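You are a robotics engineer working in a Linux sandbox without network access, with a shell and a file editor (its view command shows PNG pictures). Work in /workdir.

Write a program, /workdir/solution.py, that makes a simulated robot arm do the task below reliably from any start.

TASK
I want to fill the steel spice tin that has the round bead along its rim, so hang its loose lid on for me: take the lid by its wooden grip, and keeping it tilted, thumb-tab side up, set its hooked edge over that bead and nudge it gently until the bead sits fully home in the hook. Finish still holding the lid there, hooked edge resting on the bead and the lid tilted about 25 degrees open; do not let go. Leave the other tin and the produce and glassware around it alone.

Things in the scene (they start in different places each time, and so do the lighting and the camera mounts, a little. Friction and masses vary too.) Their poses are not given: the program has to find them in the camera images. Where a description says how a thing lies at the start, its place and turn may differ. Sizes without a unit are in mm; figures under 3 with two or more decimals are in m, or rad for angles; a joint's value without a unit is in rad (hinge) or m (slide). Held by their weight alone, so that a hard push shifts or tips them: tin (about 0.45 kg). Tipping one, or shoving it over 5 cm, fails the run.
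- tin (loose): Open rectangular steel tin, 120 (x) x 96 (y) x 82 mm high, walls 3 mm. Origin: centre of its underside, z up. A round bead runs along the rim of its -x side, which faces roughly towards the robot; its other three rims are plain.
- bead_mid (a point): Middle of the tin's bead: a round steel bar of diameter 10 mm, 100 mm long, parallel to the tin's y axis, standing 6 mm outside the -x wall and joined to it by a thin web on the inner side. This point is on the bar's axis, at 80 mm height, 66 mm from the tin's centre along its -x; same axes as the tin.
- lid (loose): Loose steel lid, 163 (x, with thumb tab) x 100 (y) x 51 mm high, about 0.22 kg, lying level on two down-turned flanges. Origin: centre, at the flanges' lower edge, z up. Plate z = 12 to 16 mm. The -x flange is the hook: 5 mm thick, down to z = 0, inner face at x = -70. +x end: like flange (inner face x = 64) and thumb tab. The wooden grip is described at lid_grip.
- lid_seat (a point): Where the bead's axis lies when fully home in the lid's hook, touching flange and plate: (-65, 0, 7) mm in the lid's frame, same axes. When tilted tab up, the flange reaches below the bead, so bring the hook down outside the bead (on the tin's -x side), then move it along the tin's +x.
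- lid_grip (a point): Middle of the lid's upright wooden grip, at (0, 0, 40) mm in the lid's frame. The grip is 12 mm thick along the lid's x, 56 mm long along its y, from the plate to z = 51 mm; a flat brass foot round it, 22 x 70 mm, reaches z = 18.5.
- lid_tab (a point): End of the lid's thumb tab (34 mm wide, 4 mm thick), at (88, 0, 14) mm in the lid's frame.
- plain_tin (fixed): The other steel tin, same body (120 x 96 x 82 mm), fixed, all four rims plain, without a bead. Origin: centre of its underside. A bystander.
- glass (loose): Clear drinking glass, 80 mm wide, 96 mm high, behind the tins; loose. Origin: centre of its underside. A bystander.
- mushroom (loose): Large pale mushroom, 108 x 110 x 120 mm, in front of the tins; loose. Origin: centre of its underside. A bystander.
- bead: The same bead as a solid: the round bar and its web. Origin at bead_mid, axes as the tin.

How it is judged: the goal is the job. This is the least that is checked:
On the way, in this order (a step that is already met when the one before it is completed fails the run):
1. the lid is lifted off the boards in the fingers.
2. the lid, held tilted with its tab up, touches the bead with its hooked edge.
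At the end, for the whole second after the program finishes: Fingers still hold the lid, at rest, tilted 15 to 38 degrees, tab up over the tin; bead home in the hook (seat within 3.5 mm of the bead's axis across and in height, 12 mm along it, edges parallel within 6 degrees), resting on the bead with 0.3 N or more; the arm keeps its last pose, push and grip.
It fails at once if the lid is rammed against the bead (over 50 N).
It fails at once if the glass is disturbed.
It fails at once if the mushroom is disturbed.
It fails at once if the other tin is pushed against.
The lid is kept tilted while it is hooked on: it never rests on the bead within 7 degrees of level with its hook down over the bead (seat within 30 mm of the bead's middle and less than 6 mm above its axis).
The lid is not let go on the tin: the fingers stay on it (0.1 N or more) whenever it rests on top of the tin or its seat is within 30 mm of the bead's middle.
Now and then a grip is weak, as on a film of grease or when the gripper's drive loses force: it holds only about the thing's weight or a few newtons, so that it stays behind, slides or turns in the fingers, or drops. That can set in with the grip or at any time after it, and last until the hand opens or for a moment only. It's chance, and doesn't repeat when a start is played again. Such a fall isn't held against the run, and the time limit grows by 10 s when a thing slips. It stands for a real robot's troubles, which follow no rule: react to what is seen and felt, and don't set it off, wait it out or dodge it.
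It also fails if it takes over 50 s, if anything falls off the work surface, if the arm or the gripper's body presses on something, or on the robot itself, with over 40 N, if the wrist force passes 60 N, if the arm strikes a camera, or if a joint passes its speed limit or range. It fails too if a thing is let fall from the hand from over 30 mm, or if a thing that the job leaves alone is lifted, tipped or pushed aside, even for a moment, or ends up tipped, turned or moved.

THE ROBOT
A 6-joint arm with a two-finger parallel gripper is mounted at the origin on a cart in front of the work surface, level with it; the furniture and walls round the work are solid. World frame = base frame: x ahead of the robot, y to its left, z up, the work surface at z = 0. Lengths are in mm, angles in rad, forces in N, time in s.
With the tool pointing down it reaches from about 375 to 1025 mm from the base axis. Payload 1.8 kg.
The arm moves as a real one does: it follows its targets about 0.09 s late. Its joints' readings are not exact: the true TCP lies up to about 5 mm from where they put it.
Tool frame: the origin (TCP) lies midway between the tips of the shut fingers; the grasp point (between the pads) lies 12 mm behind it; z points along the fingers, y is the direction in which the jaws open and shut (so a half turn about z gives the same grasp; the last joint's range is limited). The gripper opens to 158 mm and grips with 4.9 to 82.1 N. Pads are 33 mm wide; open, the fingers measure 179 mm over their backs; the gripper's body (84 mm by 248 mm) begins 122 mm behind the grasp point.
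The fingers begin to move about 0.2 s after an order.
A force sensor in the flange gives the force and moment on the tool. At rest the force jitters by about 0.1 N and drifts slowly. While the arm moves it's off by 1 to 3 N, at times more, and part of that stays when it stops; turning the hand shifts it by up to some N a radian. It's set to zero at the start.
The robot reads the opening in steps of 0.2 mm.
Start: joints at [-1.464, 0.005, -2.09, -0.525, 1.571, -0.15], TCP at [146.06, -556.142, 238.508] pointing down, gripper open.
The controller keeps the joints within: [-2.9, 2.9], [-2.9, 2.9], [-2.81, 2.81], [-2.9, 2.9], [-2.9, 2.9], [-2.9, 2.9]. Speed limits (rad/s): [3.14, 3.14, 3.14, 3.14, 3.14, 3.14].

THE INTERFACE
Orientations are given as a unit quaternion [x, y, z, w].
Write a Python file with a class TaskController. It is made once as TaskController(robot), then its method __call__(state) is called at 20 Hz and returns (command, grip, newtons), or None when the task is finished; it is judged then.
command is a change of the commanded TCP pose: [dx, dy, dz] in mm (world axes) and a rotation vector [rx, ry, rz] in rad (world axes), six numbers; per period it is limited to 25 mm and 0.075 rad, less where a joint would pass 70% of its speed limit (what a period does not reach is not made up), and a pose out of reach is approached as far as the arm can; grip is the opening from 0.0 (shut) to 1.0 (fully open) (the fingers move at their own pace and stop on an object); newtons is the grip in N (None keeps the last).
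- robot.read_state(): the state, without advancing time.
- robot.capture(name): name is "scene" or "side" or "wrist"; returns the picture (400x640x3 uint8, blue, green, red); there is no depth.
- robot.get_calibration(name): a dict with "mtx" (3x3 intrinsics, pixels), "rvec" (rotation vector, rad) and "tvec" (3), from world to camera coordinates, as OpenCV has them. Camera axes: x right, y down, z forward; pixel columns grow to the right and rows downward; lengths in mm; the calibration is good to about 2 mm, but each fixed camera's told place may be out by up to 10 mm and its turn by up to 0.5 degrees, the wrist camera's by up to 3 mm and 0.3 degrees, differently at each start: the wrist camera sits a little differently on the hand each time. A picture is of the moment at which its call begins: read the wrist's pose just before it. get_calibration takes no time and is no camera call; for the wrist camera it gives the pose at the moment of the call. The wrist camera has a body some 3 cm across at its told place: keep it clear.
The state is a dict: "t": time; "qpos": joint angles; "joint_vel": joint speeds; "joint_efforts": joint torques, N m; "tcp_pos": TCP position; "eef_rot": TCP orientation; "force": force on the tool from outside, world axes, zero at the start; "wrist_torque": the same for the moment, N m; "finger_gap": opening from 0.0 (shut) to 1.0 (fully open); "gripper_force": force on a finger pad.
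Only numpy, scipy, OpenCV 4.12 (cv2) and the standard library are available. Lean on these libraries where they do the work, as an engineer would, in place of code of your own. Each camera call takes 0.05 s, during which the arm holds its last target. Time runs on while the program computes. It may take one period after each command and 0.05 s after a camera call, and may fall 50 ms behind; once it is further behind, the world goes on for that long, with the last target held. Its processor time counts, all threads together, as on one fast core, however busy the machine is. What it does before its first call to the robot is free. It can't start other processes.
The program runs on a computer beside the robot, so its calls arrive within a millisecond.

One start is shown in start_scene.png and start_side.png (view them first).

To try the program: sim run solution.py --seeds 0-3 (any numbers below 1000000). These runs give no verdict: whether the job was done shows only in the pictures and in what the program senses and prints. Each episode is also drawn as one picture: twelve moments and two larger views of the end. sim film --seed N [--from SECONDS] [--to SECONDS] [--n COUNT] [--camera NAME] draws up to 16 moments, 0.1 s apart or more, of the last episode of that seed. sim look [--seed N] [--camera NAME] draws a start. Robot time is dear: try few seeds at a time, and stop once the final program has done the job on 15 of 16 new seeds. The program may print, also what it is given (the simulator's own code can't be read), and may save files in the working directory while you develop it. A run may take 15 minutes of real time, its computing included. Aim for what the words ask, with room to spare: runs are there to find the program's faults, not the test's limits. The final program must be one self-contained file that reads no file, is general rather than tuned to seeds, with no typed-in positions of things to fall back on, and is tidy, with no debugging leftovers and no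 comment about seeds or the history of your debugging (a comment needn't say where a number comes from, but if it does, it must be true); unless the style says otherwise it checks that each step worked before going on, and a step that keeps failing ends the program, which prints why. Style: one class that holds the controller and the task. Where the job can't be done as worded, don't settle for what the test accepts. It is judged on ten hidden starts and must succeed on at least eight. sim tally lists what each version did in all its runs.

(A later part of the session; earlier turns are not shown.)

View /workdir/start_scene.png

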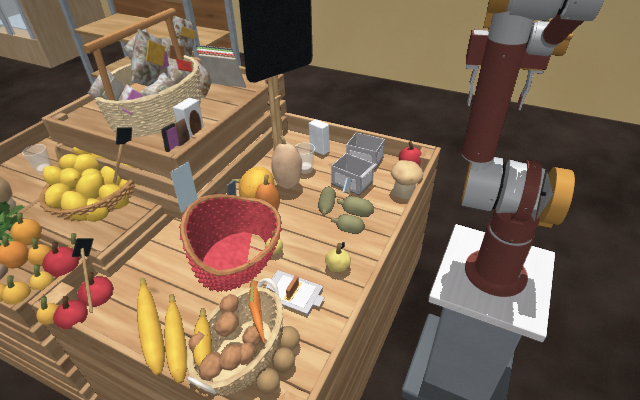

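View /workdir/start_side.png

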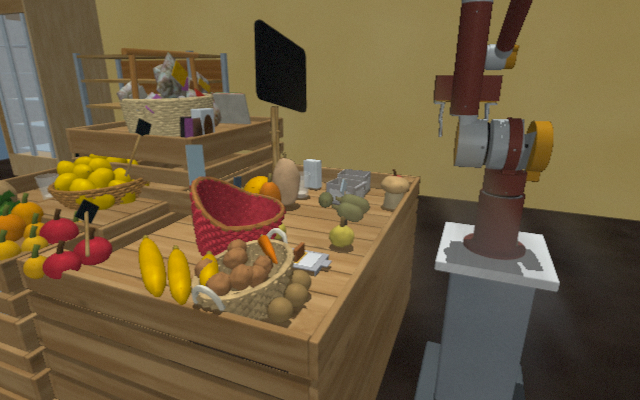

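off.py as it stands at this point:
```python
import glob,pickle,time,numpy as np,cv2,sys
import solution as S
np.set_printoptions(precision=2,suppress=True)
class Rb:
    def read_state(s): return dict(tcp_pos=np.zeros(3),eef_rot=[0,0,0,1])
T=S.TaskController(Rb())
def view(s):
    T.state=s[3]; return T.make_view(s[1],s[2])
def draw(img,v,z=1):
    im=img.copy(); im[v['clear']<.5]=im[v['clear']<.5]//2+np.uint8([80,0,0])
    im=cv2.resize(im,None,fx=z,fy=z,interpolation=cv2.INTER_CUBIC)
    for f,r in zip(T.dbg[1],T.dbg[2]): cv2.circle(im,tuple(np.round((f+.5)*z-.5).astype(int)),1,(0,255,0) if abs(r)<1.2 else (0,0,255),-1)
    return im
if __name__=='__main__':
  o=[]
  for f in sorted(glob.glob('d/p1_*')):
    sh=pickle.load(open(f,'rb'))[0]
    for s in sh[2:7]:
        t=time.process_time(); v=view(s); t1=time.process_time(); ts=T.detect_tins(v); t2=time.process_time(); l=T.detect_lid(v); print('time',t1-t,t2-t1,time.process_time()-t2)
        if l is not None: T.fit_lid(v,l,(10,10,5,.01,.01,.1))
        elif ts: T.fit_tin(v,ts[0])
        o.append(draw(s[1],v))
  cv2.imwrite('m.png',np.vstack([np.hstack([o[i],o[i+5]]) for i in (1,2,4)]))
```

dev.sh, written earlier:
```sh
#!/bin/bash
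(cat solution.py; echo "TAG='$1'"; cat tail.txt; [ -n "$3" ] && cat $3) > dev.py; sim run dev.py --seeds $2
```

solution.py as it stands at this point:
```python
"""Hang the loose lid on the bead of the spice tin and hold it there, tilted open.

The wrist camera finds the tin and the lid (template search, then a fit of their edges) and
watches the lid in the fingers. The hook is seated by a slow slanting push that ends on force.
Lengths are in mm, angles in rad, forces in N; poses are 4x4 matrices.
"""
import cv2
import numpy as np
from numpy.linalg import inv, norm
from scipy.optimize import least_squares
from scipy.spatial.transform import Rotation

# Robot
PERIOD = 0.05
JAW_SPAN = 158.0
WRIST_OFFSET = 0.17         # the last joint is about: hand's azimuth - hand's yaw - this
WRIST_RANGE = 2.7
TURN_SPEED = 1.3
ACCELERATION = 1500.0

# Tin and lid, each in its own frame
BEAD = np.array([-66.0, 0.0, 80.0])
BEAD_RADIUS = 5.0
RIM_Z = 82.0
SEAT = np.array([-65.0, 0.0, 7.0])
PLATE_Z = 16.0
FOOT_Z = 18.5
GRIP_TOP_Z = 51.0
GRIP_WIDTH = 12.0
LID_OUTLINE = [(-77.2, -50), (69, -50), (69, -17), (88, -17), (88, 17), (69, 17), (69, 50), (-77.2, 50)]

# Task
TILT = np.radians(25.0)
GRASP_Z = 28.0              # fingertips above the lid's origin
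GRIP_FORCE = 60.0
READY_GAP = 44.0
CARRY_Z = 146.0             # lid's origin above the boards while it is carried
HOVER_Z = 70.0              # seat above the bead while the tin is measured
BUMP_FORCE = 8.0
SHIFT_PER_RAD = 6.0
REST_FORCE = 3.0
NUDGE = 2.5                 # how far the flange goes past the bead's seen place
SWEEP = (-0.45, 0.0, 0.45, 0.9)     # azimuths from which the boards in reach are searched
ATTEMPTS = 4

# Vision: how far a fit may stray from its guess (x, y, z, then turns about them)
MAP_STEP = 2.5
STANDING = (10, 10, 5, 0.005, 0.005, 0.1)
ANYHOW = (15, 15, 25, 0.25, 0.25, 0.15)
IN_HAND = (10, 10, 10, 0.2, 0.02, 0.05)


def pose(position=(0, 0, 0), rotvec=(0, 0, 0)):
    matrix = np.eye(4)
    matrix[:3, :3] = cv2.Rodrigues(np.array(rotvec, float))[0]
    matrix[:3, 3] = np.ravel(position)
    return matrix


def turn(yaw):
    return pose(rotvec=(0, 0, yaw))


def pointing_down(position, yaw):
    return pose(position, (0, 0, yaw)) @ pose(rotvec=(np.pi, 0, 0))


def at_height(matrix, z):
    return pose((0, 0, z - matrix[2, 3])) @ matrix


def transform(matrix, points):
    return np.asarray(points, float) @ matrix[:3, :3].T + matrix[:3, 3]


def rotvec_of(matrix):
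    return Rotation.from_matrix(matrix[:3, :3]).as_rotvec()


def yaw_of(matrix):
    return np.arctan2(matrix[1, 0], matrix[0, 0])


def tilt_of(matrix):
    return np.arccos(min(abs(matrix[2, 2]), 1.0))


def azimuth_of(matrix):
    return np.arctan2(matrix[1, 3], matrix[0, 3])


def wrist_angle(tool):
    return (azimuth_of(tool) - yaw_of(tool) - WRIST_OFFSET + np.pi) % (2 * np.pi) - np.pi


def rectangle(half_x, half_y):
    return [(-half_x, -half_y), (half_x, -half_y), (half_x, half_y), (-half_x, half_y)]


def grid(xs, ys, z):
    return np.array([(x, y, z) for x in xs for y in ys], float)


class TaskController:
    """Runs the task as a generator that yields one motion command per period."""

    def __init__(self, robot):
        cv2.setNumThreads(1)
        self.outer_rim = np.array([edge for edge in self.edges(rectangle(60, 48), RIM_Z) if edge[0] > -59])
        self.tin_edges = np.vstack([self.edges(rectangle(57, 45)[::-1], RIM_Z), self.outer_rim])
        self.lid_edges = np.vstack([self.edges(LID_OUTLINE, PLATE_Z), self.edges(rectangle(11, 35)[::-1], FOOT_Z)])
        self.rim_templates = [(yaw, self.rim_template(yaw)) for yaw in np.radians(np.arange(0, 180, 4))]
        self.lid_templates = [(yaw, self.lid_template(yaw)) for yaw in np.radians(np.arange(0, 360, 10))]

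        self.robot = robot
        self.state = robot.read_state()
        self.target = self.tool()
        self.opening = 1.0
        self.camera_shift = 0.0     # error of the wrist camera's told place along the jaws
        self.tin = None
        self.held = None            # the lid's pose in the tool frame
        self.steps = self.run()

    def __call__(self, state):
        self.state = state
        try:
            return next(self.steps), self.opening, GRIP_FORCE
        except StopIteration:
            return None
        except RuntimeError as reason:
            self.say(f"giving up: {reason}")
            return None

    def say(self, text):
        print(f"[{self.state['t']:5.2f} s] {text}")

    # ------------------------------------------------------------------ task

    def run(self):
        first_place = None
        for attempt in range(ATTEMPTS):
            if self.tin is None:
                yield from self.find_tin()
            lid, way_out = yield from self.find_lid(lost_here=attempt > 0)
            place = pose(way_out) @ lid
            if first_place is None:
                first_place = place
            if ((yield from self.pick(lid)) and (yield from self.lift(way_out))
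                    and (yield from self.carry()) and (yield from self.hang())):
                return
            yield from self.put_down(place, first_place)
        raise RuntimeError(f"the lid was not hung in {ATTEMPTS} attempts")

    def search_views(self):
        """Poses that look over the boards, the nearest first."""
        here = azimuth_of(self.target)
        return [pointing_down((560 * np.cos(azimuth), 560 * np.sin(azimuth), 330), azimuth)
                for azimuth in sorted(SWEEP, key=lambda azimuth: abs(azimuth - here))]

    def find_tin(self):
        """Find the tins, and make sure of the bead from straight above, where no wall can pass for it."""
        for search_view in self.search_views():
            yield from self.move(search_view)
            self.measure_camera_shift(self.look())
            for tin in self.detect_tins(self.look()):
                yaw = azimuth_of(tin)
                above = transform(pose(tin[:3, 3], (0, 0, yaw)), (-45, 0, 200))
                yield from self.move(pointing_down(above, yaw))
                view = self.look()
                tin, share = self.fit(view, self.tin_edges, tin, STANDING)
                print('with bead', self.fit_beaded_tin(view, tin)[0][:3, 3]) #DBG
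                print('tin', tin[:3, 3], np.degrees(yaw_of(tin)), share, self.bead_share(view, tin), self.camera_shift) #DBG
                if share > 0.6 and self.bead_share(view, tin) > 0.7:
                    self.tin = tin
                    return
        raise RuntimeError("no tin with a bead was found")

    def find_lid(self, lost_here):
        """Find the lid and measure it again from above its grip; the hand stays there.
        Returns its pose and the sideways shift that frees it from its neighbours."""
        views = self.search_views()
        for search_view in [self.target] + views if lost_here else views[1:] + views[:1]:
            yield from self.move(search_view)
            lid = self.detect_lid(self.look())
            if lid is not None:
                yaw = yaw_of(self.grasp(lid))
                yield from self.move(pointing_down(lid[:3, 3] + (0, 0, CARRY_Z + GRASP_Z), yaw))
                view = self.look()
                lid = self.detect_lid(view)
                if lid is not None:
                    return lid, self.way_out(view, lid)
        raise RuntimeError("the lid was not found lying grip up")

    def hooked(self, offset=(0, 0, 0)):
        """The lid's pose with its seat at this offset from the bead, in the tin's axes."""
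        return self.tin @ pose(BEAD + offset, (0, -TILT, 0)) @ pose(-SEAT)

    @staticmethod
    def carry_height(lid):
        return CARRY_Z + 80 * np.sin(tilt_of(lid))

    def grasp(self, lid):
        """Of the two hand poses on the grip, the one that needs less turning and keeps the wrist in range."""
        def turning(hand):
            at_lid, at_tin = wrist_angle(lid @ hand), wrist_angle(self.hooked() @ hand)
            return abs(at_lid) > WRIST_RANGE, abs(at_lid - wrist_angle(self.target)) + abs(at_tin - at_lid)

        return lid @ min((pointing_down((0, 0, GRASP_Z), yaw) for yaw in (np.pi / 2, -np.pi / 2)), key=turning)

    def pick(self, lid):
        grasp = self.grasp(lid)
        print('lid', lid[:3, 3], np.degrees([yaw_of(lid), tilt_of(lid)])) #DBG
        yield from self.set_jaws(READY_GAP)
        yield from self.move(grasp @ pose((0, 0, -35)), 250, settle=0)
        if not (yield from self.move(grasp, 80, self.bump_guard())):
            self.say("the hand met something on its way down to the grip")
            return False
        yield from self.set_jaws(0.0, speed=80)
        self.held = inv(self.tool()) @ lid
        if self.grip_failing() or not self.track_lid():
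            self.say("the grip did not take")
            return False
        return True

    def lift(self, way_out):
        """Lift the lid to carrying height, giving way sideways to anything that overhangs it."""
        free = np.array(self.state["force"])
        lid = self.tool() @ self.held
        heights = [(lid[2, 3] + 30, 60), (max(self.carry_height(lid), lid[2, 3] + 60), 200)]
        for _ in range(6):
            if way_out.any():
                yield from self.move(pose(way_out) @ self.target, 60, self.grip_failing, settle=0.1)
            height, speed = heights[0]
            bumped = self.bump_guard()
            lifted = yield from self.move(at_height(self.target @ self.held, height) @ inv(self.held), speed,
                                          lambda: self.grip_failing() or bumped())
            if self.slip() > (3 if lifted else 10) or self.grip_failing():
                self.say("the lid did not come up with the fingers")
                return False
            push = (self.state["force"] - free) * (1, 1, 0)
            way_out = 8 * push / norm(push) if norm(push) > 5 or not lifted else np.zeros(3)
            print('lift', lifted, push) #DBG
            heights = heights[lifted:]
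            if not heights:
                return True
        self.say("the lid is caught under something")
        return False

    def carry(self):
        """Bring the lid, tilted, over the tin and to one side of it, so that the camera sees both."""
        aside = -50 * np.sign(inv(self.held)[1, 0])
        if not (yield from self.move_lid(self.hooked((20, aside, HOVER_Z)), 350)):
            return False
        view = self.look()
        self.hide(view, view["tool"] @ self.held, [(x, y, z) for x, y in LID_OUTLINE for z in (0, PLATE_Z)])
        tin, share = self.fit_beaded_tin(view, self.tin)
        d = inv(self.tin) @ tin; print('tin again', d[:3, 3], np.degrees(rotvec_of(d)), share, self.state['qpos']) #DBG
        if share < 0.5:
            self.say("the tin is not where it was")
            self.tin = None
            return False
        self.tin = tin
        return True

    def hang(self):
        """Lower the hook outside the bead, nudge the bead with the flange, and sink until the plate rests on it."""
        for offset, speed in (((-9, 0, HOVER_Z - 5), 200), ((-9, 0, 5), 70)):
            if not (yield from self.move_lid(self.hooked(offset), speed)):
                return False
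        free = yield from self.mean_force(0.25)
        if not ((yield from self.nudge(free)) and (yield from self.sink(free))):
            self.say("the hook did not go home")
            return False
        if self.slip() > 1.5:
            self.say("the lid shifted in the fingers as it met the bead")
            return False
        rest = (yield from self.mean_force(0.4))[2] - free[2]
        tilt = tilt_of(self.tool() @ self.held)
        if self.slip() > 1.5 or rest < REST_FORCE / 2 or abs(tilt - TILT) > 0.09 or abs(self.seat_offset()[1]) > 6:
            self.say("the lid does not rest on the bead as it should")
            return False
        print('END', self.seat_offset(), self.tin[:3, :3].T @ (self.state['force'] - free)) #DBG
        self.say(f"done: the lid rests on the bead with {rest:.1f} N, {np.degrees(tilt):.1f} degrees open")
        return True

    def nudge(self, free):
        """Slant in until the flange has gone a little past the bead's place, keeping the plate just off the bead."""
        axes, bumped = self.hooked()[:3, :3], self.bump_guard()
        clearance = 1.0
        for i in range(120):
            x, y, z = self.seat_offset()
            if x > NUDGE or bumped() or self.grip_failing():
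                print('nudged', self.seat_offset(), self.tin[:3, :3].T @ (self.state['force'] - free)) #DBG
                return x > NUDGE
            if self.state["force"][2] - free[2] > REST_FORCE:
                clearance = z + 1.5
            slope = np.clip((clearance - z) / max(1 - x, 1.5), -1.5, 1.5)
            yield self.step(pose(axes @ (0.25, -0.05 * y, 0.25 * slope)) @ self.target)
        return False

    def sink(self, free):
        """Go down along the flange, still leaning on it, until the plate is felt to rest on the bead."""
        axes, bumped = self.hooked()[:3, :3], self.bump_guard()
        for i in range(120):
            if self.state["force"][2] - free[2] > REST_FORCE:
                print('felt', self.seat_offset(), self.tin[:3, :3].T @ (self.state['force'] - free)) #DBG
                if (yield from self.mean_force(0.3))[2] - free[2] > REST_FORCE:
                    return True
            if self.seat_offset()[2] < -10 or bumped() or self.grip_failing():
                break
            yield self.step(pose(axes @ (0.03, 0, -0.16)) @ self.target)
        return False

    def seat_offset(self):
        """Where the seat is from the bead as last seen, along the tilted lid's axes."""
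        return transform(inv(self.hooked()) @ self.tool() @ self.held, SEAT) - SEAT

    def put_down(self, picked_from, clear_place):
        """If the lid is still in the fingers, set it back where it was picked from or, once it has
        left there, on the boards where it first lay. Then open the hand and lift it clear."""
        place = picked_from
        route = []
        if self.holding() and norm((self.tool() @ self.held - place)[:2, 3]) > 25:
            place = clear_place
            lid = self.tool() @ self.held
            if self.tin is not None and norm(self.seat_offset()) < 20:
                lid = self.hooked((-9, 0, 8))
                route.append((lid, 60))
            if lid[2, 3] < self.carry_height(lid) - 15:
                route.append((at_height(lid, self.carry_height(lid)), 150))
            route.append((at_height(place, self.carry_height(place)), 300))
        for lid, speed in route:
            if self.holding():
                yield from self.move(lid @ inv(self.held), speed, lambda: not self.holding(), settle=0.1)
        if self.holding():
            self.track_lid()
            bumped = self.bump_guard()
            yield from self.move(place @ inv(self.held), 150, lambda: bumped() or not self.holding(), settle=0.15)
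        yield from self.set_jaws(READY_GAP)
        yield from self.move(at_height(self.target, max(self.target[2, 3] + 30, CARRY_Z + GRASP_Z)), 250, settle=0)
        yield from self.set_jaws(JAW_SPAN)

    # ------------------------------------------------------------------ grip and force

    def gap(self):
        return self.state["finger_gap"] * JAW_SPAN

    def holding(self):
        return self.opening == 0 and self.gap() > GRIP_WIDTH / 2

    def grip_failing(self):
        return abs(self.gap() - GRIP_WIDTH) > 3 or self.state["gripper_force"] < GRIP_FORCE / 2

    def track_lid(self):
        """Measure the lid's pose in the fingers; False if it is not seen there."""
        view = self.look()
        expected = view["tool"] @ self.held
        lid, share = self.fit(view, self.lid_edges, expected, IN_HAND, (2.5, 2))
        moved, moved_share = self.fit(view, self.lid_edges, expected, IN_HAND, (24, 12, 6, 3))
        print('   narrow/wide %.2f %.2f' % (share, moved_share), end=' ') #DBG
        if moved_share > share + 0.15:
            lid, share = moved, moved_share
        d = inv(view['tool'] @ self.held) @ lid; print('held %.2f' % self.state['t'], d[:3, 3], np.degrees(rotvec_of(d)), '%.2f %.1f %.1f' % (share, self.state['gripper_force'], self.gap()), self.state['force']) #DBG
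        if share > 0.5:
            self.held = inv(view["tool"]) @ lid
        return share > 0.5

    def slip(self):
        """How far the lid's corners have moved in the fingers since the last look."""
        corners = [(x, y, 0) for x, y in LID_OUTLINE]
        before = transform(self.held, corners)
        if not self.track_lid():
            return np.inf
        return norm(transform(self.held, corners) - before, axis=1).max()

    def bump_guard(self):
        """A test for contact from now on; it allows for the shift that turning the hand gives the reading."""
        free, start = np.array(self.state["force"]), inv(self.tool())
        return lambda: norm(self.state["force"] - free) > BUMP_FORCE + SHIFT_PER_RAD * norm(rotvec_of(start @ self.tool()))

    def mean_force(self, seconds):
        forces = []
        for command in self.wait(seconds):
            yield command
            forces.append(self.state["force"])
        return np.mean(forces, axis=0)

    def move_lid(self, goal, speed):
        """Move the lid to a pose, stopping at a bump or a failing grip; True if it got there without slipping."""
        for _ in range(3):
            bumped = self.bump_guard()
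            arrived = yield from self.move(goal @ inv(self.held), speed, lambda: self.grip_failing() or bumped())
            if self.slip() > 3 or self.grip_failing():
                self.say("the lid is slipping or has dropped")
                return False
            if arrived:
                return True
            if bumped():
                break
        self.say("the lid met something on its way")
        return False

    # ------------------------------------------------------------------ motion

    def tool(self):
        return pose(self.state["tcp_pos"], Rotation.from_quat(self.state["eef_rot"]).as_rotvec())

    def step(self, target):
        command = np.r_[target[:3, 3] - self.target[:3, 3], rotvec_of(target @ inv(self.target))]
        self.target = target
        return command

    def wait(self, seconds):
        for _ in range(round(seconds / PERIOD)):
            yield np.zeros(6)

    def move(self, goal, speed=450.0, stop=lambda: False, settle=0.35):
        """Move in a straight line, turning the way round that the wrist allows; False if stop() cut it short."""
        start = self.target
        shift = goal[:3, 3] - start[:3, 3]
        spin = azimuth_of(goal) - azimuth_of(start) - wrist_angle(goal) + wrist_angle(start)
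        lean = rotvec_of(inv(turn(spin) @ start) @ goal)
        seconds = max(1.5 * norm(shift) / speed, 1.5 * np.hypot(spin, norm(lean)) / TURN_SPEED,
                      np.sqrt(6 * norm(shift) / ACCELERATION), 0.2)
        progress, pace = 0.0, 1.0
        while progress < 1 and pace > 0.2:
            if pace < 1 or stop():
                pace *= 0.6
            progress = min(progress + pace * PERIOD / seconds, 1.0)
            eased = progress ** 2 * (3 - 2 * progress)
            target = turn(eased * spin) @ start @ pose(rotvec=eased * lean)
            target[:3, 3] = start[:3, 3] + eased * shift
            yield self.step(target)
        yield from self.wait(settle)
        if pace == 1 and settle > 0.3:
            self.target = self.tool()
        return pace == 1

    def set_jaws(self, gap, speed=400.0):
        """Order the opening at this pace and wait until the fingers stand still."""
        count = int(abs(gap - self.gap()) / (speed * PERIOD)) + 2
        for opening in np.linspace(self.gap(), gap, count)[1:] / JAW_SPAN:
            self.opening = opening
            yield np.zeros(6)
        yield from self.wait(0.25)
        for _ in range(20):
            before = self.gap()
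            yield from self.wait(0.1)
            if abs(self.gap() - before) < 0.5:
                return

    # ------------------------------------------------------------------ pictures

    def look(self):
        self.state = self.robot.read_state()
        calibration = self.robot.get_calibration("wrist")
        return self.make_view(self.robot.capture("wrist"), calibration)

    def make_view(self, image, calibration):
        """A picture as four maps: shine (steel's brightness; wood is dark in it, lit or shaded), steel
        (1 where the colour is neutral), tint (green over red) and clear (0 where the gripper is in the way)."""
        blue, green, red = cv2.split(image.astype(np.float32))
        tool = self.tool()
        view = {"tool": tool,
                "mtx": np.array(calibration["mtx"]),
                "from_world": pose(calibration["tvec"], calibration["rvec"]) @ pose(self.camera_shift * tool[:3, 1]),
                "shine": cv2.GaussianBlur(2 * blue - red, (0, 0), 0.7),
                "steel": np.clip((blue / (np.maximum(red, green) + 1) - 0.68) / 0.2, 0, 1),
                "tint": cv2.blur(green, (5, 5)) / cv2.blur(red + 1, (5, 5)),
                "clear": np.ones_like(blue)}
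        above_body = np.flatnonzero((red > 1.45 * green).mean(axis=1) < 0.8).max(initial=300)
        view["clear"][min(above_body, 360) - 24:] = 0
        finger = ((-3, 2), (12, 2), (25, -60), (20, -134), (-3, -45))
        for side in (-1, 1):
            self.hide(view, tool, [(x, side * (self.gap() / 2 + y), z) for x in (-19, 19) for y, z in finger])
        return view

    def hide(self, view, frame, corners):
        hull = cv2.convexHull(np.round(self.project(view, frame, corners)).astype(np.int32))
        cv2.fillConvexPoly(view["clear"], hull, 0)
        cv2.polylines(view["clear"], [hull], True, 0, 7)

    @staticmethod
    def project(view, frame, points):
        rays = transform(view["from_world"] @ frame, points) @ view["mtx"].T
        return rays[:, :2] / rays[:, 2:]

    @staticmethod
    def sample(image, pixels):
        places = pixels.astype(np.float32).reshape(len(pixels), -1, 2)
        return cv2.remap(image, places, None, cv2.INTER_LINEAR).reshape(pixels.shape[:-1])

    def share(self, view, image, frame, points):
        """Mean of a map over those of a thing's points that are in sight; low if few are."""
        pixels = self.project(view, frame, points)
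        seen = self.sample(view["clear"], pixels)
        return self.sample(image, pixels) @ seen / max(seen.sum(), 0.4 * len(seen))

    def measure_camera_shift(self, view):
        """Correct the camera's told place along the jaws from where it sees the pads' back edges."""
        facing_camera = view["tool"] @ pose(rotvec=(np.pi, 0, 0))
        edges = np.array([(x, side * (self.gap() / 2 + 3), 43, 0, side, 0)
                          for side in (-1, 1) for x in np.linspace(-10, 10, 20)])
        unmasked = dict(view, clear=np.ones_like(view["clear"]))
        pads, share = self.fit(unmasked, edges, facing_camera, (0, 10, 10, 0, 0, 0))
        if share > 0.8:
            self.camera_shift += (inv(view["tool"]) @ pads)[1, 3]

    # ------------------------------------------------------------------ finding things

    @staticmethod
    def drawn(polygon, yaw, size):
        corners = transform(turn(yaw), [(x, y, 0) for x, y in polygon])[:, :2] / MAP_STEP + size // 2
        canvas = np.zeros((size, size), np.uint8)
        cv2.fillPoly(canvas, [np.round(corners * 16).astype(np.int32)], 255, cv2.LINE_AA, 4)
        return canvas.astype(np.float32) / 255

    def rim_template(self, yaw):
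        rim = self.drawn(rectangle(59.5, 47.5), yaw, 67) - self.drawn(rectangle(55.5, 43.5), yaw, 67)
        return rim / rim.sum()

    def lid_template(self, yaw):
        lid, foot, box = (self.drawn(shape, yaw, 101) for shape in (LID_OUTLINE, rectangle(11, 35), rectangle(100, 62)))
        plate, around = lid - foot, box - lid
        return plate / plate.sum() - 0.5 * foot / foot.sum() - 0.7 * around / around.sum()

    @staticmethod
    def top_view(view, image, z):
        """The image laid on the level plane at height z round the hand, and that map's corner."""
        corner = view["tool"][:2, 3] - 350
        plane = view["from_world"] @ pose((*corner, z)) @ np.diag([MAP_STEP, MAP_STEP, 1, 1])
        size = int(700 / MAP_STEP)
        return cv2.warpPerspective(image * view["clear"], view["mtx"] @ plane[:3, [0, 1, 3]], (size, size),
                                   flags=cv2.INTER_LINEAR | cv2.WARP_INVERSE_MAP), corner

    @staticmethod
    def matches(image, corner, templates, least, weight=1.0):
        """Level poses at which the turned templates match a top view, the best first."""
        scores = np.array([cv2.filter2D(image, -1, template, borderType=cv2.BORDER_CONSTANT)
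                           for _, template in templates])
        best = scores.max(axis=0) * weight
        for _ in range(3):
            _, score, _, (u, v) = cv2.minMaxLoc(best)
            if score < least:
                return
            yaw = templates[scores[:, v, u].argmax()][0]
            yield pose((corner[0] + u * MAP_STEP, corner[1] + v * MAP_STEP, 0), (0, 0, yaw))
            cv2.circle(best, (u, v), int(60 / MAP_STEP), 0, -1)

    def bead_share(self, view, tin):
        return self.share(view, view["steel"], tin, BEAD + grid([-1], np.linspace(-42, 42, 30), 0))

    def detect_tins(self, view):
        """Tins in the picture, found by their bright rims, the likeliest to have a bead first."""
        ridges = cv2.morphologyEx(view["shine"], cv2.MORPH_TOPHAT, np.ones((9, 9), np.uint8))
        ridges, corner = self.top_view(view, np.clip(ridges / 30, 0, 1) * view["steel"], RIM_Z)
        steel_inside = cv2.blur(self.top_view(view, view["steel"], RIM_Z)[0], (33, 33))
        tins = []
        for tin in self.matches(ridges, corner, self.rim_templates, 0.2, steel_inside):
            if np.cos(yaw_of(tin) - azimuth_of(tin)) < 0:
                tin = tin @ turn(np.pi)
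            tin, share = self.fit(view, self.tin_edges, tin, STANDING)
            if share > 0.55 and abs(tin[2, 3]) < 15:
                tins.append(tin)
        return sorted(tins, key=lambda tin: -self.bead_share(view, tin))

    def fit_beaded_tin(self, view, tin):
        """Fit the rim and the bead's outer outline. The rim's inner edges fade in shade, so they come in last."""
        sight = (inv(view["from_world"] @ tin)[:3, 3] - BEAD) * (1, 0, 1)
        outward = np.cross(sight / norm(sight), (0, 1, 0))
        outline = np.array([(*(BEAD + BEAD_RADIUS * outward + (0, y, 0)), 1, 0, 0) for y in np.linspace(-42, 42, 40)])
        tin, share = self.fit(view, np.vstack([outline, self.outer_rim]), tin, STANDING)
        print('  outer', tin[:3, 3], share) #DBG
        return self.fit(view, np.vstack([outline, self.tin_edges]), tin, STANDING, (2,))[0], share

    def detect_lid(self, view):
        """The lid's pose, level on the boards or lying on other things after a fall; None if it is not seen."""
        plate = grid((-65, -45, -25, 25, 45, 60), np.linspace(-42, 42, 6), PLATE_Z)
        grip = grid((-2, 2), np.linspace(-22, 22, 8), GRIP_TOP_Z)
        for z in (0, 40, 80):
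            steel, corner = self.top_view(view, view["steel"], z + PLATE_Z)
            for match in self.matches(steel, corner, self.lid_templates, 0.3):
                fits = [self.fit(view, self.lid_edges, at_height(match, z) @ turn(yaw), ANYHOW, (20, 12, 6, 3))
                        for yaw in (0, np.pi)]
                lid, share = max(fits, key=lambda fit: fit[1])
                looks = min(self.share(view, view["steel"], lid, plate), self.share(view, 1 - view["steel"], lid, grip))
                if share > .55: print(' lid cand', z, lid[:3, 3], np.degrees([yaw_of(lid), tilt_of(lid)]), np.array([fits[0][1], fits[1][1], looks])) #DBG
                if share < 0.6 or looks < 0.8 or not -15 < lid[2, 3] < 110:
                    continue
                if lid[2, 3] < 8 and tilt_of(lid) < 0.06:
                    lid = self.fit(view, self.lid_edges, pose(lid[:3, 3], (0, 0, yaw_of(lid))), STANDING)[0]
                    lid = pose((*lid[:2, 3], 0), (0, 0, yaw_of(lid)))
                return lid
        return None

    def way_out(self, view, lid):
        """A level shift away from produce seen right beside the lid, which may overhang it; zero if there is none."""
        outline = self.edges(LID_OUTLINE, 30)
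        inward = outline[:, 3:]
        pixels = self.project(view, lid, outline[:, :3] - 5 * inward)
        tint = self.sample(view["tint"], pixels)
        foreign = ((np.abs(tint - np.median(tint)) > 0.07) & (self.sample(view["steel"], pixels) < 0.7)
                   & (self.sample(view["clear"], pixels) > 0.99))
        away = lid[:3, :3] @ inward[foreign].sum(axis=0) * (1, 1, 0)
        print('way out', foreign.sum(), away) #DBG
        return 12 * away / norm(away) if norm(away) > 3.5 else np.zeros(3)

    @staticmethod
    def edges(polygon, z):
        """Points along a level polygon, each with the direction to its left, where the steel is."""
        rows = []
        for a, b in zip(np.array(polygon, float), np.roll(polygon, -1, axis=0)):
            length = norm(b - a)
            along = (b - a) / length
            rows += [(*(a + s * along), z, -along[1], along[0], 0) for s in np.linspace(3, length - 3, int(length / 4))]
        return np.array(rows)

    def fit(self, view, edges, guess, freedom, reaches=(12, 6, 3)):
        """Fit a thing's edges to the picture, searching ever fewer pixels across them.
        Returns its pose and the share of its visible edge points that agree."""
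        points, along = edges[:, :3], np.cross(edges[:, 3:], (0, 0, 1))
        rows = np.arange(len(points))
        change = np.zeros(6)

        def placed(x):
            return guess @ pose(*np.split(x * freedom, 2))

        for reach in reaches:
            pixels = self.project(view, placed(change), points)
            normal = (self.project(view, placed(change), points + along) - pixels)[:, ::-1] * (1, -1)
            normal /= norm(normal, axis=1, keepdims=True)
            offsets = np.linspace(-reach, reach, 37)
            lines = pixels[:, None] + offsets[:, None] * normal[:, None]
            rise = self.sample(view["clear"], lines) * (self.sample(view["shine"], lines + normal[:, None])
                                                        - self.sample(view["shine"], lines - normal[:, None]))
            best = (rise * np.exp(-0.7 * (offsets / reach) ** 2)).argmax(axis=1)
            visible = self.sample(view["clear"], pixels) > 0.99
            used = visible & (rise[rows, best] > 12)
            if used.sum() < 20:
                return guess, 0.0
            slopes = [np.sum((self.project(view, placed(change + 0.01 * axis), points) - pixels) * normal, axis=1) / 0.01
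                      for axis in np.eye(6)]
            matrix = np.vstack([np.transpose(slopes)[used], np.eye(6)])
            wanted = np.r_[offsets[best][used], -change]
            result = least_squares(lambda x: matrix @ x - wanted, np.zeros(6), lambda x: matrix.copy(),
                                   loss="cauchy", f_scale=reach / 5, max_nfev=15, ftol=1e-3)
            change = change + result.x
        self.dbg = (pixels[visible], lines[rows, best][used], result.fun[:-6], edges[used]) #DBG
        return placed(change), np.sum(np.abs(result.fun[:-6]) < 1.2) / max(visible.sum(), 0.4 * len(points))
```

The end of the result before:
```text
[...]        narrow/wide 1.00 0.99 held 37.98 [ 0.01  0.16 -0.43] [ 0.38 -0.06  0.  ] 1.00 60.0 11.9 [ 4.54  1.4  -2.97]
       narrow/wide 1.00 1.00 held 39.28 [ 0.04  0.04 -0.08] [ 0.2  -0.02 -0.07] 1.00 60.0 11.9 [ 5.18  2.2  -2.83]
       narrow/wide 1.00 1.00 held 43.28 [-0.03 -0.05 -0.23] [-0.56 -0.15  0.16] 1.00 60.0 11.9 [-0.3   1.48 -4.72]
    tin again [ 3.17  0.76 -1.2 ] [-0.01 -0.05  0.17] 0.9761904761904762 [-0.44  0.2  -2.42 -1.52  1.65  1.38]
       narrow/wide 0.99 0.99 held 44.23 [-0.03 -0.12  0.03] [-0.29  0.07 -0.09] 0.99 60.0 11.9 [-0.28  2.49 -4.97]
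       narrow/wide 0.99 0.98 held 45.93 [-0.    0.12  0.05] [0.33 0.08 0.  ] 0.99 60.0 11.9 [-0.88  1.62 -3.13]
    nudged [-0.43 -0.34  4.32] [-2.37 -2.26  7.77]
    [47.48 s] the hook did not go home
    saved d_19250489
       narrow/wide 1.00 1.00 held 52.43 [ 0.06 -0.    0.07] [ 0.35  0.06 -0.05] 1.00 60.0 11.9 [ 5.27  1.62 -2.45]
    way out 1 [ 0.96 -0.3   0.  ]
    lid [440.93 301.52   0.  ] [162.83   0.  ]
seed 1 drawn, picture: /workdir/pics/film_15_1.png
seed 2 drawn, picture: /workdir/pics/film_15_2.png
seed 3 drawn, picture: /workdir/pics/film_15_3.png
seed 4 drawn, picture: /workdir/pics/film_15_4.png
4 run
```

```bash
cd /workdir; cat > o9.py <<'E'
from off import *
from scipy.optimize import least_squares
from scipy.spatial.transform import Rotation as R
sh,log=pickle.load(open('d/d_19250489.pkl','rb'))
T.camera_shift=.34
v=view(sh[1]); tin=T.detect_tins(v)[0]
v=view(sh[2]); tin,s=T.fit(v,T.tin_edges,tin,S.STANDING); print(tin[:3,3],s)
k=[i for i,s in enumerate(sh) if 17.7<s[3]['t']<17.9][-1]
v=view(sh[k]); l,_=T.fit(v,T.lid_edges,v['tool']@S.inv(S.pointing_down((0,0,30),-np.pi/2)),S.IN_HAND,(24,12,6,3)); print(_)
T.hide(v,l,[(x,y,z) for x,y in S.LID_OUTLINE for z in (0,16)])
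t2,s=T.fit_beaded_tin(v,tin); print(t2[:3,3],np.degrees(S.rotvec_of(S.inv(tin)@t2)))
cv2.imwrite('m.png',draw(sh[k][1],v,4)[100:1100,900:2100])
# wrist model
D=[]
for f in glob.glob('d/d_*.pkl'):
    D+=[st for st,_ in pickle.load(open(f,'rb'))[1][::10]]
def model(p,st):
    Rm=R.from_quat(st['eef_rot']).as_matrix(); w=st['tcp_pos']-p[0]*Rm[:,2]
    q1=np.arctan2(w[1],w[0])-np.arcsin(p[1]/np.hypot(w[0],w[1])); n=np.array([-np.sin(q1),np.cos(q1),0])
    return q1,np.arctan2(-n@Rm[:,0],-n@Rm[:,1])
f=lambda p:[model(p,st)[0]-st['qpos'][0] for st in D]
r=least_squares(f,[300,90]); print(r.x,np.abs(r.fun).max(), max(abs(model(r.x,st)[1]-st['qpos'][5]) for st in D))
E
python3 o9.py
```

View /workdir/m.png

```text
[ 593.19 -210.15   -0.29] 1.0
0.9907407407407407
  outer [ 595.13 -211.31   -1.  ] 1.0
[ 599.16 -212.8    -4.63] [-0.03 -2.58  0.07]
[305.29  86.23] 2.0768808894899848e-10 2.2272894639741025e-10
```

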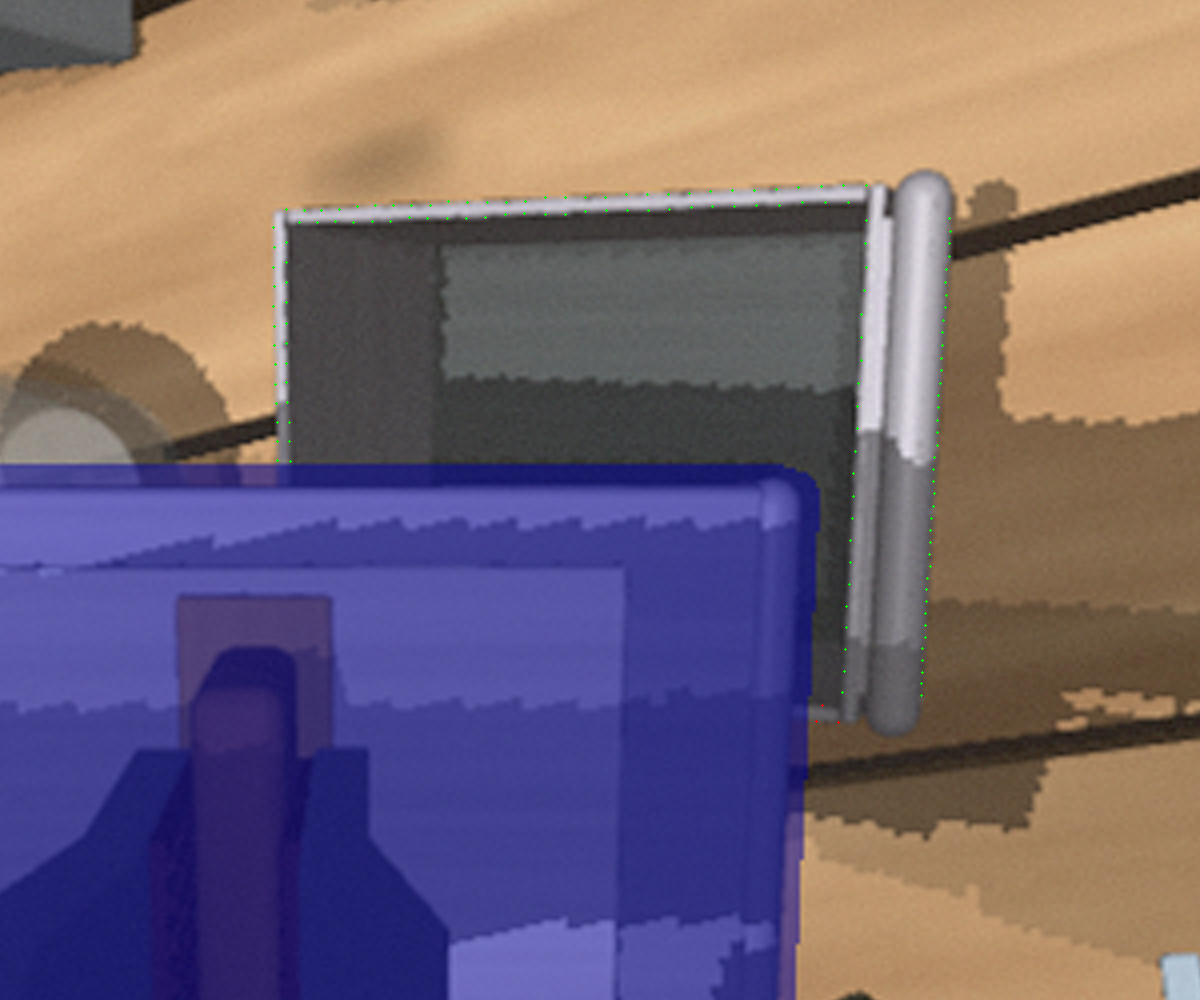

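```bash
cd /workdir; python3 - <<'E'
s=open('solution.py').read()
def rep(a,b,n=1):
    global s
    assert s.count(a)>=1,a
    s=s.replace(a,b)
def block(a,b,new):
    global s
    i=s.index(a); j=s.index(b,i); s=s[:i]+new+s[j:]
block("WRIST_OFFSET","# Tin and lid",'''TOOL_LENGTH = 305.3         # from the fifth joint's axis to the TCP
SHOULDER_OFFSET = 86.2      # from the base axis to the plane in which the arm bends
WRIST_RANGE = 2.75
TURN_SPEED = 1.35
ACCELERATION = 1200.0

''')
block("def wrist_angle","def rectangle",'''def wrist_angle(tool):
    """The last joint's angle for a tool pose."""
    x, y, _ = transform(tool, (0, 0, -TOOL_LENGTH))
    base = np.arctan2(y, x) - np.arcsin(SHOULDER_OFFSET / np.hypot(x, y))
    sideways = np.array([np.sin(base), -np.cos(base), 0]) @ tool[:3, :3]
    return np.arctan2(sideways[0], sideways[1])


''')
rep("STANDING = (10, 10, 5, 0.005, 0.005, 0.1)","STANDING = (10, 10, 5, 0, 0, 0.1)")
rep("IN_HAND = (10, 10, 10, 0.2, 0.02, 0.05)","IN_HAND = (10, 10, 10, 0.2, 0.01, 0.05)")
rep("NUDGE = 2.5 ","NUDGE = 2.0 ")
rep('loss="cauchy", f_scale','loss=loss, f_scale')
rep('''        for reach in reaches:
''','''        def loss(z):
            """Cauchy's loss on the edge points, plain squares on the pull towards the guess."""
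            rho = np.array([np.log1p(z), 1 / (1 + z), -1 / (1 + z) ** 2])
            rho[:, -6:] = z[-6:], np.ones(6), np.zeros(6)
            return rho

        for reach in reaches:
''')
block("    def run(self)","    def search_views",'''    def run(self):
        yield from self.find_tin()
        lid, way_out = yield from self.find_lid(lost_here=False)
        clear_place = pose(way_out) @ lid
        for attempt in range(ATTEMPTS):
            if lid is None or self.tin is None:
                yield from self.withdraw()
                if self.tin is None:
                    yield from self.find_tin()
                lid, way_out = yield from self.find_lid(lost_here=True)
            if ((yield from self.pick(lid)) and (yield from self.lift(way_out))
                    and (yield from self.carry()) and (yield from self.hang())):
                return
            lid = yield from self.put_down(pose(way_out) @ lid, clear_place)
            way_out = np.zeros(3)
        raise RuntimeError(f"the lid was not hung in {ATTEMPTS} attempts")

'''.replace("for attempt in","for _ in"))
rep('''            return abs(at_lid) > WRIST_RANGE, abs(at_lid - wrist_angle(self.target)) + abs(at_tin - at_lid)
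''','''            return (max(abs(at_lid), abs(at_tin), WRIST_RANGE),
                    abs(at_lid - wrist_angle(self.target)) + 2 * abs(at_tin - at_lid))
''')
rep('''        yield from self.set_jaws(READY_GAP)
        yield from self.move(grasp @ pose((0, 0, -35)), 250, settle=0)
''','''        if norm((grasp - self.target)[:3, 3]) > 40:
            yield from self.set_jaws(READY_GAP)
            yield from self.move(grasp @ pose((0, 0, -25)), 250, settle=0)
''')
rep("speed=80)","speed=100)")
block("    def lift(","    def carry(",'''    def lift(self, way_out):
        """Lift the lid to carrying height, giving way sideways to anything that overhangs it."""
        free = np.array(self.state["force"])
        lid = self.tool() @ self.held
        stages = [(lid[2, 3] + 30, 60), (max(self.carry_height(lid), lid[2, 3] + 60), 200)]
        for _ in range(6):
            if way_out.any():
                yield from self.move(pose(way_out) @ self.target, 60, self.grip_failing, settle=0.1)
            height, speed = stages[0]
            bumped = self.bump_guard()
            lifted = yield from self.move(at_height(self.target @ self.held, height) @ inv(self.held), speed,
                                          lambda: self.grip_failing() or bumped(), settle=0.2)
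            if self.slip() > 3 or self.grip_failing():
                self.say("the lid did not come up with the fingers")
                return False
            push = (self.state["force"] - free) * (1, 1, 0)
            way_out = 8 * push / norm(push) if norm(push) > 4 or bumped() else np.zeros(3)
            if lifted:
                stages.pop(0)
            if not stages:
                return True
        self.say("the lid is caught under something")
        return False

''')
rep('''            self.say("the tin is not where it was")''','''            self.say("the tin is no longer where it was")''')
rep('''        tin, share = self.fit(view, np.vstack([outline, self.outer_rim]), tin, STANDING)
        print('  outer', tin[:3, 3], share) #DBG
''','''        fits = [self.fit(view, np.vstack([outline, self.outer_rim]), tin, STANDING, reaches)
                for reaches in ((12, 6, 3), (40, 20, 10, 5, 3))]
        tin, share = fits[int(fits[1][1] > fits[0][1] + 0.15)]
''')
rep("                print('with bead', self.fit_beaded_tin(view, tin)[0][:3, 3]) #DBG\n","")
rep("        if share < 0.5:\n            self.say(\"the tin is no","        if share < 0.7 or abs(tin[2, 3]) > 12:\n            self.say(\"the tin is no")
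block('''        if self.slip() > 1.5:
            self.say("the lid shifted''',"        print('END'",'''        seen = self.track_lid()
        rest = (yield from self.mean_force(0.4))[2] - free[2]
        still = seen and self.slip() < 1.5
        lid = self.tool() @ self.held
        across, along, height = self.seat_offset()
        home = across > NUDGE / 2 and abs(along) < 6 and -8 < height < 5
        if not (still and home and rest > REST_FORCE / 2 and norm(rotvec_of(inv(self.hooked()) @ lid)) < 0.06):
            self.say("the lid does not rest on the bead as it should")
            return False
''')
rep("{np.degrees(tilt):.1f}","{np.degrees(tilt_of(lid)):.1f}")
block("    def nudge(","    def sink(",'''    def nudge(self, free):
        """Slant in until the flange has gone a little past the bead's place, keeping the plate just off the bead."""
        axes = self.hooked()[:3, :3]
        clearance = 1.5
        for _ in range(120):
            x, y, z = self.seat_offset()
            push = self.state["force"] - free
            if x > NUDGE or norm(push[:2]) > BUMP_FORCE or clearance > 6 or self.grip_failing():
                print('nudged', self.seat_offset(), self.tin[:3, :3].T @ (self.state['force'] - free)) #DBG
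                return x > NUDGE
            if push[2] > REST_FORCE:
                clearance = z + 1.5
                print('early', x, z, push) #DBG
                yield from self.move(pose(2 * axes[:, 2]) @ self.target, settle=0.2)
            else:
                slope = np.clip((clearance - z) / max(1 - x, 1.5), -1.5, 1.0)
                yield self.step(pose(axes @ (0.3, -0.05 * y, 0.3 * slope)) @ self.target)
        return False

''')
rep("        for i in range(120):\n            if self.state","        for _ in range(120):\n            if self.state")
rep("axes, bumped = self.hooked()[:3, :3], self.bump_guard()\n        for _ in range(120):\n            if self.state","axes = self.hooked()[:3, :3]\n        for _ in range(120):\n            if self.state")
rep("if self.seat_offset()[2] < -10 or bumped() or self.grip_failing():",'if self.seat_offset()[2] < -10 or norm(self.state["force"] - free) > BUMP_FORCE or self.grip_failing():')
rep('''Then open the hand and lift it clear."""''','''Opens the fingers and returns the lid's pose
        if it is seen lying level between them."""''')
block('''        if self.holding():
            self.track_lid()''',"    # ------------------------------------------------------------------ grip",'''        if self.holding():
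            self.track_lid()
            bumped = self.bump_guard()
            yield from self.move(place @ pose((0, 0, 15)) @ inv(self.held), 250,
                                 lambda: bumped() or not self.holding(), settle=0)
            yield from self.move(place @ inv(self.held), 50, lambda: bumped() or not self.holding(), settle=0.15)
        was_held = self.holding()
        yield from self.set_jaws(READY_GAP)
        self.target = self.tool()
        if was_held:
            lid, share = self.fit(self.look(), self.lid_edges, self.tool() @ self.held, IN_HAND)
            print('set down', lid[:3, 3], share) #DBG
            if share > 0.7 and abs(lid[2, 3]) < 8 and tilt_of(lid) < 0.06:
                return on_boards(lid)
        return None

    def withdraw(self):
        yield from self.move(at_height(self.target, max(self.target[2, 3] + 30, CARRY_Z + GRASP_Z)), 250, settle=0)
        yield from self.set_jaws(JAW_SPAN)

''')
rep('''            yield from self.move(place @ pose((0, 0, 15)) @ inv(self.held), 250,
                                 lambda: bumped() or not self.holding(), settle=0)
            yield from self.move(place @ inv(self.held), 50, lambda: bumped() or not self.holding(), settle=0.15)
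''','''            yield from self.move(place @ inv(self.held), 150, lambda: bumped() or not self.holding(), settle=0.15)
''')
rep('''                    lid = self.fit(view, self.lid_edges, pose(lid[:3, 3], (0, 0, yaw_of(lid))), STANDING)[0]
                    lid = pose((*lid[:2, 3], 0), (0, 0, yaw_of(lid)))
''','''                    lid = on_boards(self.fit(view, self.lid_edges, on_boards(lid), STANDING)[0])
''')
rep('''def transform(matrix''','''def on_boards(matrix):
    return pose((*matrix[:2, 3], 0), (0, 0, yaw_of(matrix)))


def transform(matrix''')
block("    def move_lid(","    # ------------------------------------------------------------------ motion",'''    def move_lid(self, goal, speed):
        """Move the lid to a pose, stopping at a bump or a failing grip. A slip that has come to an end with
        the grip still well between the pads is made up for. True if the lid got there."""
        slips = 0
        for _ in range(4):
            bumped = self.bump_guard()
            arrived = yield from self.move(goal @ inv(self.held), speed, lambda: self.grip_failing() or bumped())
            slip = self.slip()
            slips += slip > 2
            _, along, height = inv(self.held)[:3, 3]
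            secure = abs(along) < 11 and height < GRIP_TOP_Z - 12 and tilt_of(self.held) < 0.2
            if self.grip_failing() or slip == np.inf or slips > 1 or not secure:
                self.say("the lid is slipping or has dropped")
                return False
            if bumped():
                break
            if arrived and slip <= 2:
                return True
        self.say("the lid met something on its way")
        return False

''')
block("        seconds = max(1.5","            target = turn(eased",'''        cruise = max(norm(shift) / speed, np.hypot(spin, norm(lean)) / TURN_SPEED, 1e-3)
        ramp = max(norm(shift) / cruise / ACCELERATION, 0.3)
        ramp = max(min(ramp, np.sqrt(ramp * cruise)), 0.1)
        times = np.arange(PERIOD / 2, max(cruise, ramp) + ramp + PERIOD / 2, PERIOD)
        speeds = np.minimum(np.minimum(times, times[::-1]), ramp)
        done, pace = 0.0, 1.0
        for part in speeds / speeds.sum():
            if pace < 1 or stop():
                pace *= 0.6
            if pace < 0.2:
                break
            done += pace * part
''')
rep("turn(eased * spin) @ start @ pose(rotvec=eased * lean)","turn(done * spin) @ start @ pose(rotvec=done * lean)")
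rep("eased * shift","done * shift")
open('solution.py','w').write(s)
E
sed -i 's/        r = super().__call__(state)/        r = super().__call__(state)\n        if r is not None and (norm(r[0][:3])>25 or norm(r[0][3:])>.075): print("OVER", r[0])/' tail.txt
./dev.sh e 4,1,6 | grep -v -e "lid cand"
```

```text
seed 4: ran (24.63 s, 0.28 s of it while the program computed)
  peaks (forces smoothed over 0.04 s; joint_speed as a share of its limit): {'wrist_N': 4.45, 'joint_speed': 0.39}
  printed:
    tin [ 593.25 -210.06   -0.4 ] -13.192319353618 1.0 1.0 0.35942341908709885
    way out 1 [ 0.96 -0.3   0.  ]
    lid [441.66 301.5    0.  ] [162.76   0.  ]
       narrow/wide 1.00 0.99 held 10.78 [ 0.99 -0.22 -2.24] [-0.12  0.03  0.07] 1.00 60.0 11.9 [4.93 1.92 0.18]
       narrow/wide 0.99 0.99 held 11.83 [ 0.16  0.02 -0.24] [ 0.01 -0.06  0.03] 0.99 60.0 11.9 [ 5.71  1.69 -3.24]
       narrow/wide 1.00 0.99 held 12.98 [ 0.06  0.02 -0.07] [ 0.11 -0.03 -0.03] 1.00 60.0 11.9 [ 4.86  1.64 -2.6 ]
       narrow/wide 0.99 0.98 held 15.98 [-0.05  0.1   0.04] [ 0.19 -0.07  0.02] 0.99 60.0 11.9 [-0.68  1.93 -4.03]
    tin again [ 1.94 -0.76  0.01] [ 0.    0.   -0.06] 1.0 [-0.44  0.18 -2.39 -1.43  1.66  1.38]
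       narrow/wide 1.00 1.00 held 17.03 [-0.02 -0.01  0.04] [-0.08 -0.04 -0.02] 1.00 60.0 11.9 [-0.45  1.61 -3.51]
       narrow/wide 0.99 0.98 held 18.63 [-0.04 -0.15 -0.1 ] [-0.42 -0.06  0.03] 0.99 60.0 11.9 [-0.33  1.21 -3.32]
    nudged [ 2.12 -0.15  1.5 ] [-0.79  1.   -0.88]
    felt [ 4.64 -0.38 -4.64] [-1.69  1.59  3.14]
       narrow/wide 1.00 0.99 held 22.83 [-0.1   0.11  0.13] [ 0.38  0.14 -0.01] 1.00 60.0 11.9 [-2.61  2.76  1.15]
       narrow/wide 1.00 0.99 held 23.28 [-0.03 -0.04  0.01] [-0.12  0.1  -0.  ] 1.00 60.0 11.9 [-2.74  3.04  2.57]
    END [ 4.8  -0.35 -4.52] [-2.43  1.3   6.25]
    [23.28 s] done: the lid rests on the bead with 5.5 N, 24.9 degrees open
    saved e_19481364
seed 1: ran (24.18 s, 0.28 s of it while the program computed)
  peaks (forces smoothed over 0.04 s; joint_speed as a share of its limit): {'wrist_N': 4.77, 'joint_speed': 0.34}
  printed:
    tin [ 563.02 -363.8     2.59] 14.597972712304546 1.0 1.0 -1.7091942959125082
    way out 0 [0. 0. 0.]
    lid [418.75 293.62   0.  ] [-6.77  0.  ]
       narrow/wide 1.00 1.00 held 11.23 [-1.32  0.24  0.19] [-0.15 -0.18  0.14] 1.00 60.0 11.9 [-2.77  6.58  0.46]
       narrow/wide 1.00 1.00 held 12.28 [-0.12 -0.01 -0.03] [ 0.01 -0.01  0.01] 1.00 60.0 11.9 [-3.2   6.52 -2.76]
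       narrow/wide 1.00 1.00 held 13.43 [-0.01 -0.01 -0.02] [-0.06  0.03  0.01] 1.00 60.0 11.9 [-3.49  6.69 -2.85]
       narrow/wide 0.82 0.80 held 16.23 [ 0.   -0.01 -0.02] [ 0.03  0.   -0.03] 0.82 60.0 11.9 [-5.68  5.87 -3.22]
    tin again [ 0.28 -3.64 -2.71] [ 0.    0.   -0.07] 1.0 [-0.91  0.3  -2.05 -0.96  1.96 -2.7 ]
       narrow/wide 0.91 0.91 held 17.28 [-0.05  0.05  0.03] [ 0.32  0.03 -0.08] 0.91 60.0 11.9 [-5.06  5.96 -3.07]
       narrow/wide 0.87 0.57 held 18.88 [-0.    0.03  0.09] [-0.18 -0.03  0.06] 0.87 60.0 11.9 [-5.21  5.4  -3.26]
    nudged [ 2.03 -0.41  1.53] [-1.1   0.29 -0.16]
    felt [ 4.71 -1.06 -1.88] [-1.44  1.36  3.45]
       narrow/wide 0.89 0.55 held 22.38 [-0.17  0.    0.05] [0.01 0.   0.01] 0.89 60.0 11.9 [-7.83  5.56  2.26]
       narrow/wide 0.89 0.60 held 22.83 [-0.05  0.01  0.  ] [ 0.05 -0.05  0.01] 0.89 60.1 11.9 [-7.82  5.98  3.35]
    END [ 4.78 -1.26 -2.17] [-2.17  1.48  6.7 ]
    [22.83 s] done: the lid rests on the bead with 6.3 N, 25.2 degrees open
    saved e_19481355
seed 6: ran (23.85 s, 0.25 s of it while the program computed)
  peaks (forces smoothed over 0.04 s; joint_speed as a share of its limit): {'wrist_N': 4.48, 'joint_speed': 0.37}
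  printed:
    tin [ 556.66 -194.7     3.91] -3.803876690642921 1.0 1.0 1.1839635647691917
    way out 11 [ 3.69 10.36  0.  ]
    lid [423.48 259.09   0.  ] [-19.58   0.  ]
       narrow/wide 1.00 1.00 held 10.70 [-1.31  0.43  1.56] [-0.23  0.01  0.18] 1.00 60.0 11.9 [-4.61 -4.13  1.31]
       narrow/wide 1.00 1.00 held 12.35 [-0.14  0.04  0.15] [0.09 0.06 0.  ] 1.00 60.0 11.9 [-4.91 -5.73 -2.71]
       narrow/wide 1.00 1.00 held 13.50 [-0.03  0.02  0.05] [ 0.08 -0.01 -0.01] 1.00 60.0 11.9 [-5.14 -5.13 -3.52]
       narrow/wide 1.00 1.00 held 15.75 [ 0.06 -0.06 -0.19] [-0.12 -0.05 -0.02] 1.00 60.0 11.9 [-3.28 -4.69 -3.26]
    tin again [-0.49 -2.26 -1.61] [ 0.    0.   -0.11] 1.0 [-0.68  0.13 -2.41 -1.33  1.82 -2.14]
       narrow/wide 1.00 1.00 held 16.80 [-0.02  0.12  0.22] [ 0.32 -0.04 -0.01] 1.00 60.0 11.9 [-2.83 -5.96 -3.08]
       narrow/wide 0.97 0.95 held 18.40 [-0.01 -0.03  0.02] [-0.13  0.09  0.04] 0.97 60.0 11.9 [-3.05 -5.43 -2.21]
    nudged [ 2.11 -0.27  1.63] [-1.04  0.58 -0.38]
    felt [ 4.07 -0.6  -2.68] [-1.45 -0.32  3.39]
       narrow/wide 1.00 0.98 held 22.05 [-0.1  -0.04 -0.03] [-0.13  0.12 -0.01] 1.00 60.0 11.9 [-4.45 -5.39  1.13]
       narrow/wide 1.00 0.99 held 22.50 [-0.02 -0.02  0.  ] [-0.02  0.07 -0.  ] 1.00 60.0 11.9 [-5.12 -5.31  1.67]
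    END [ 4.25 -0.7  -2.75] [-1.98 -0.    4.42]
    [22.50 s] done: the lid rests on the bead with 4.5 N, 24.8 degrees open
    saved e_19481913
seed 1 drawn, picture: /workdir/pics/film_18_1.png
seed 4 drawn, picture: /workdir/pics/film_18_4.png
seed 6 drawn, picture: /workdir/pics/film_18_6.png
3 run
```

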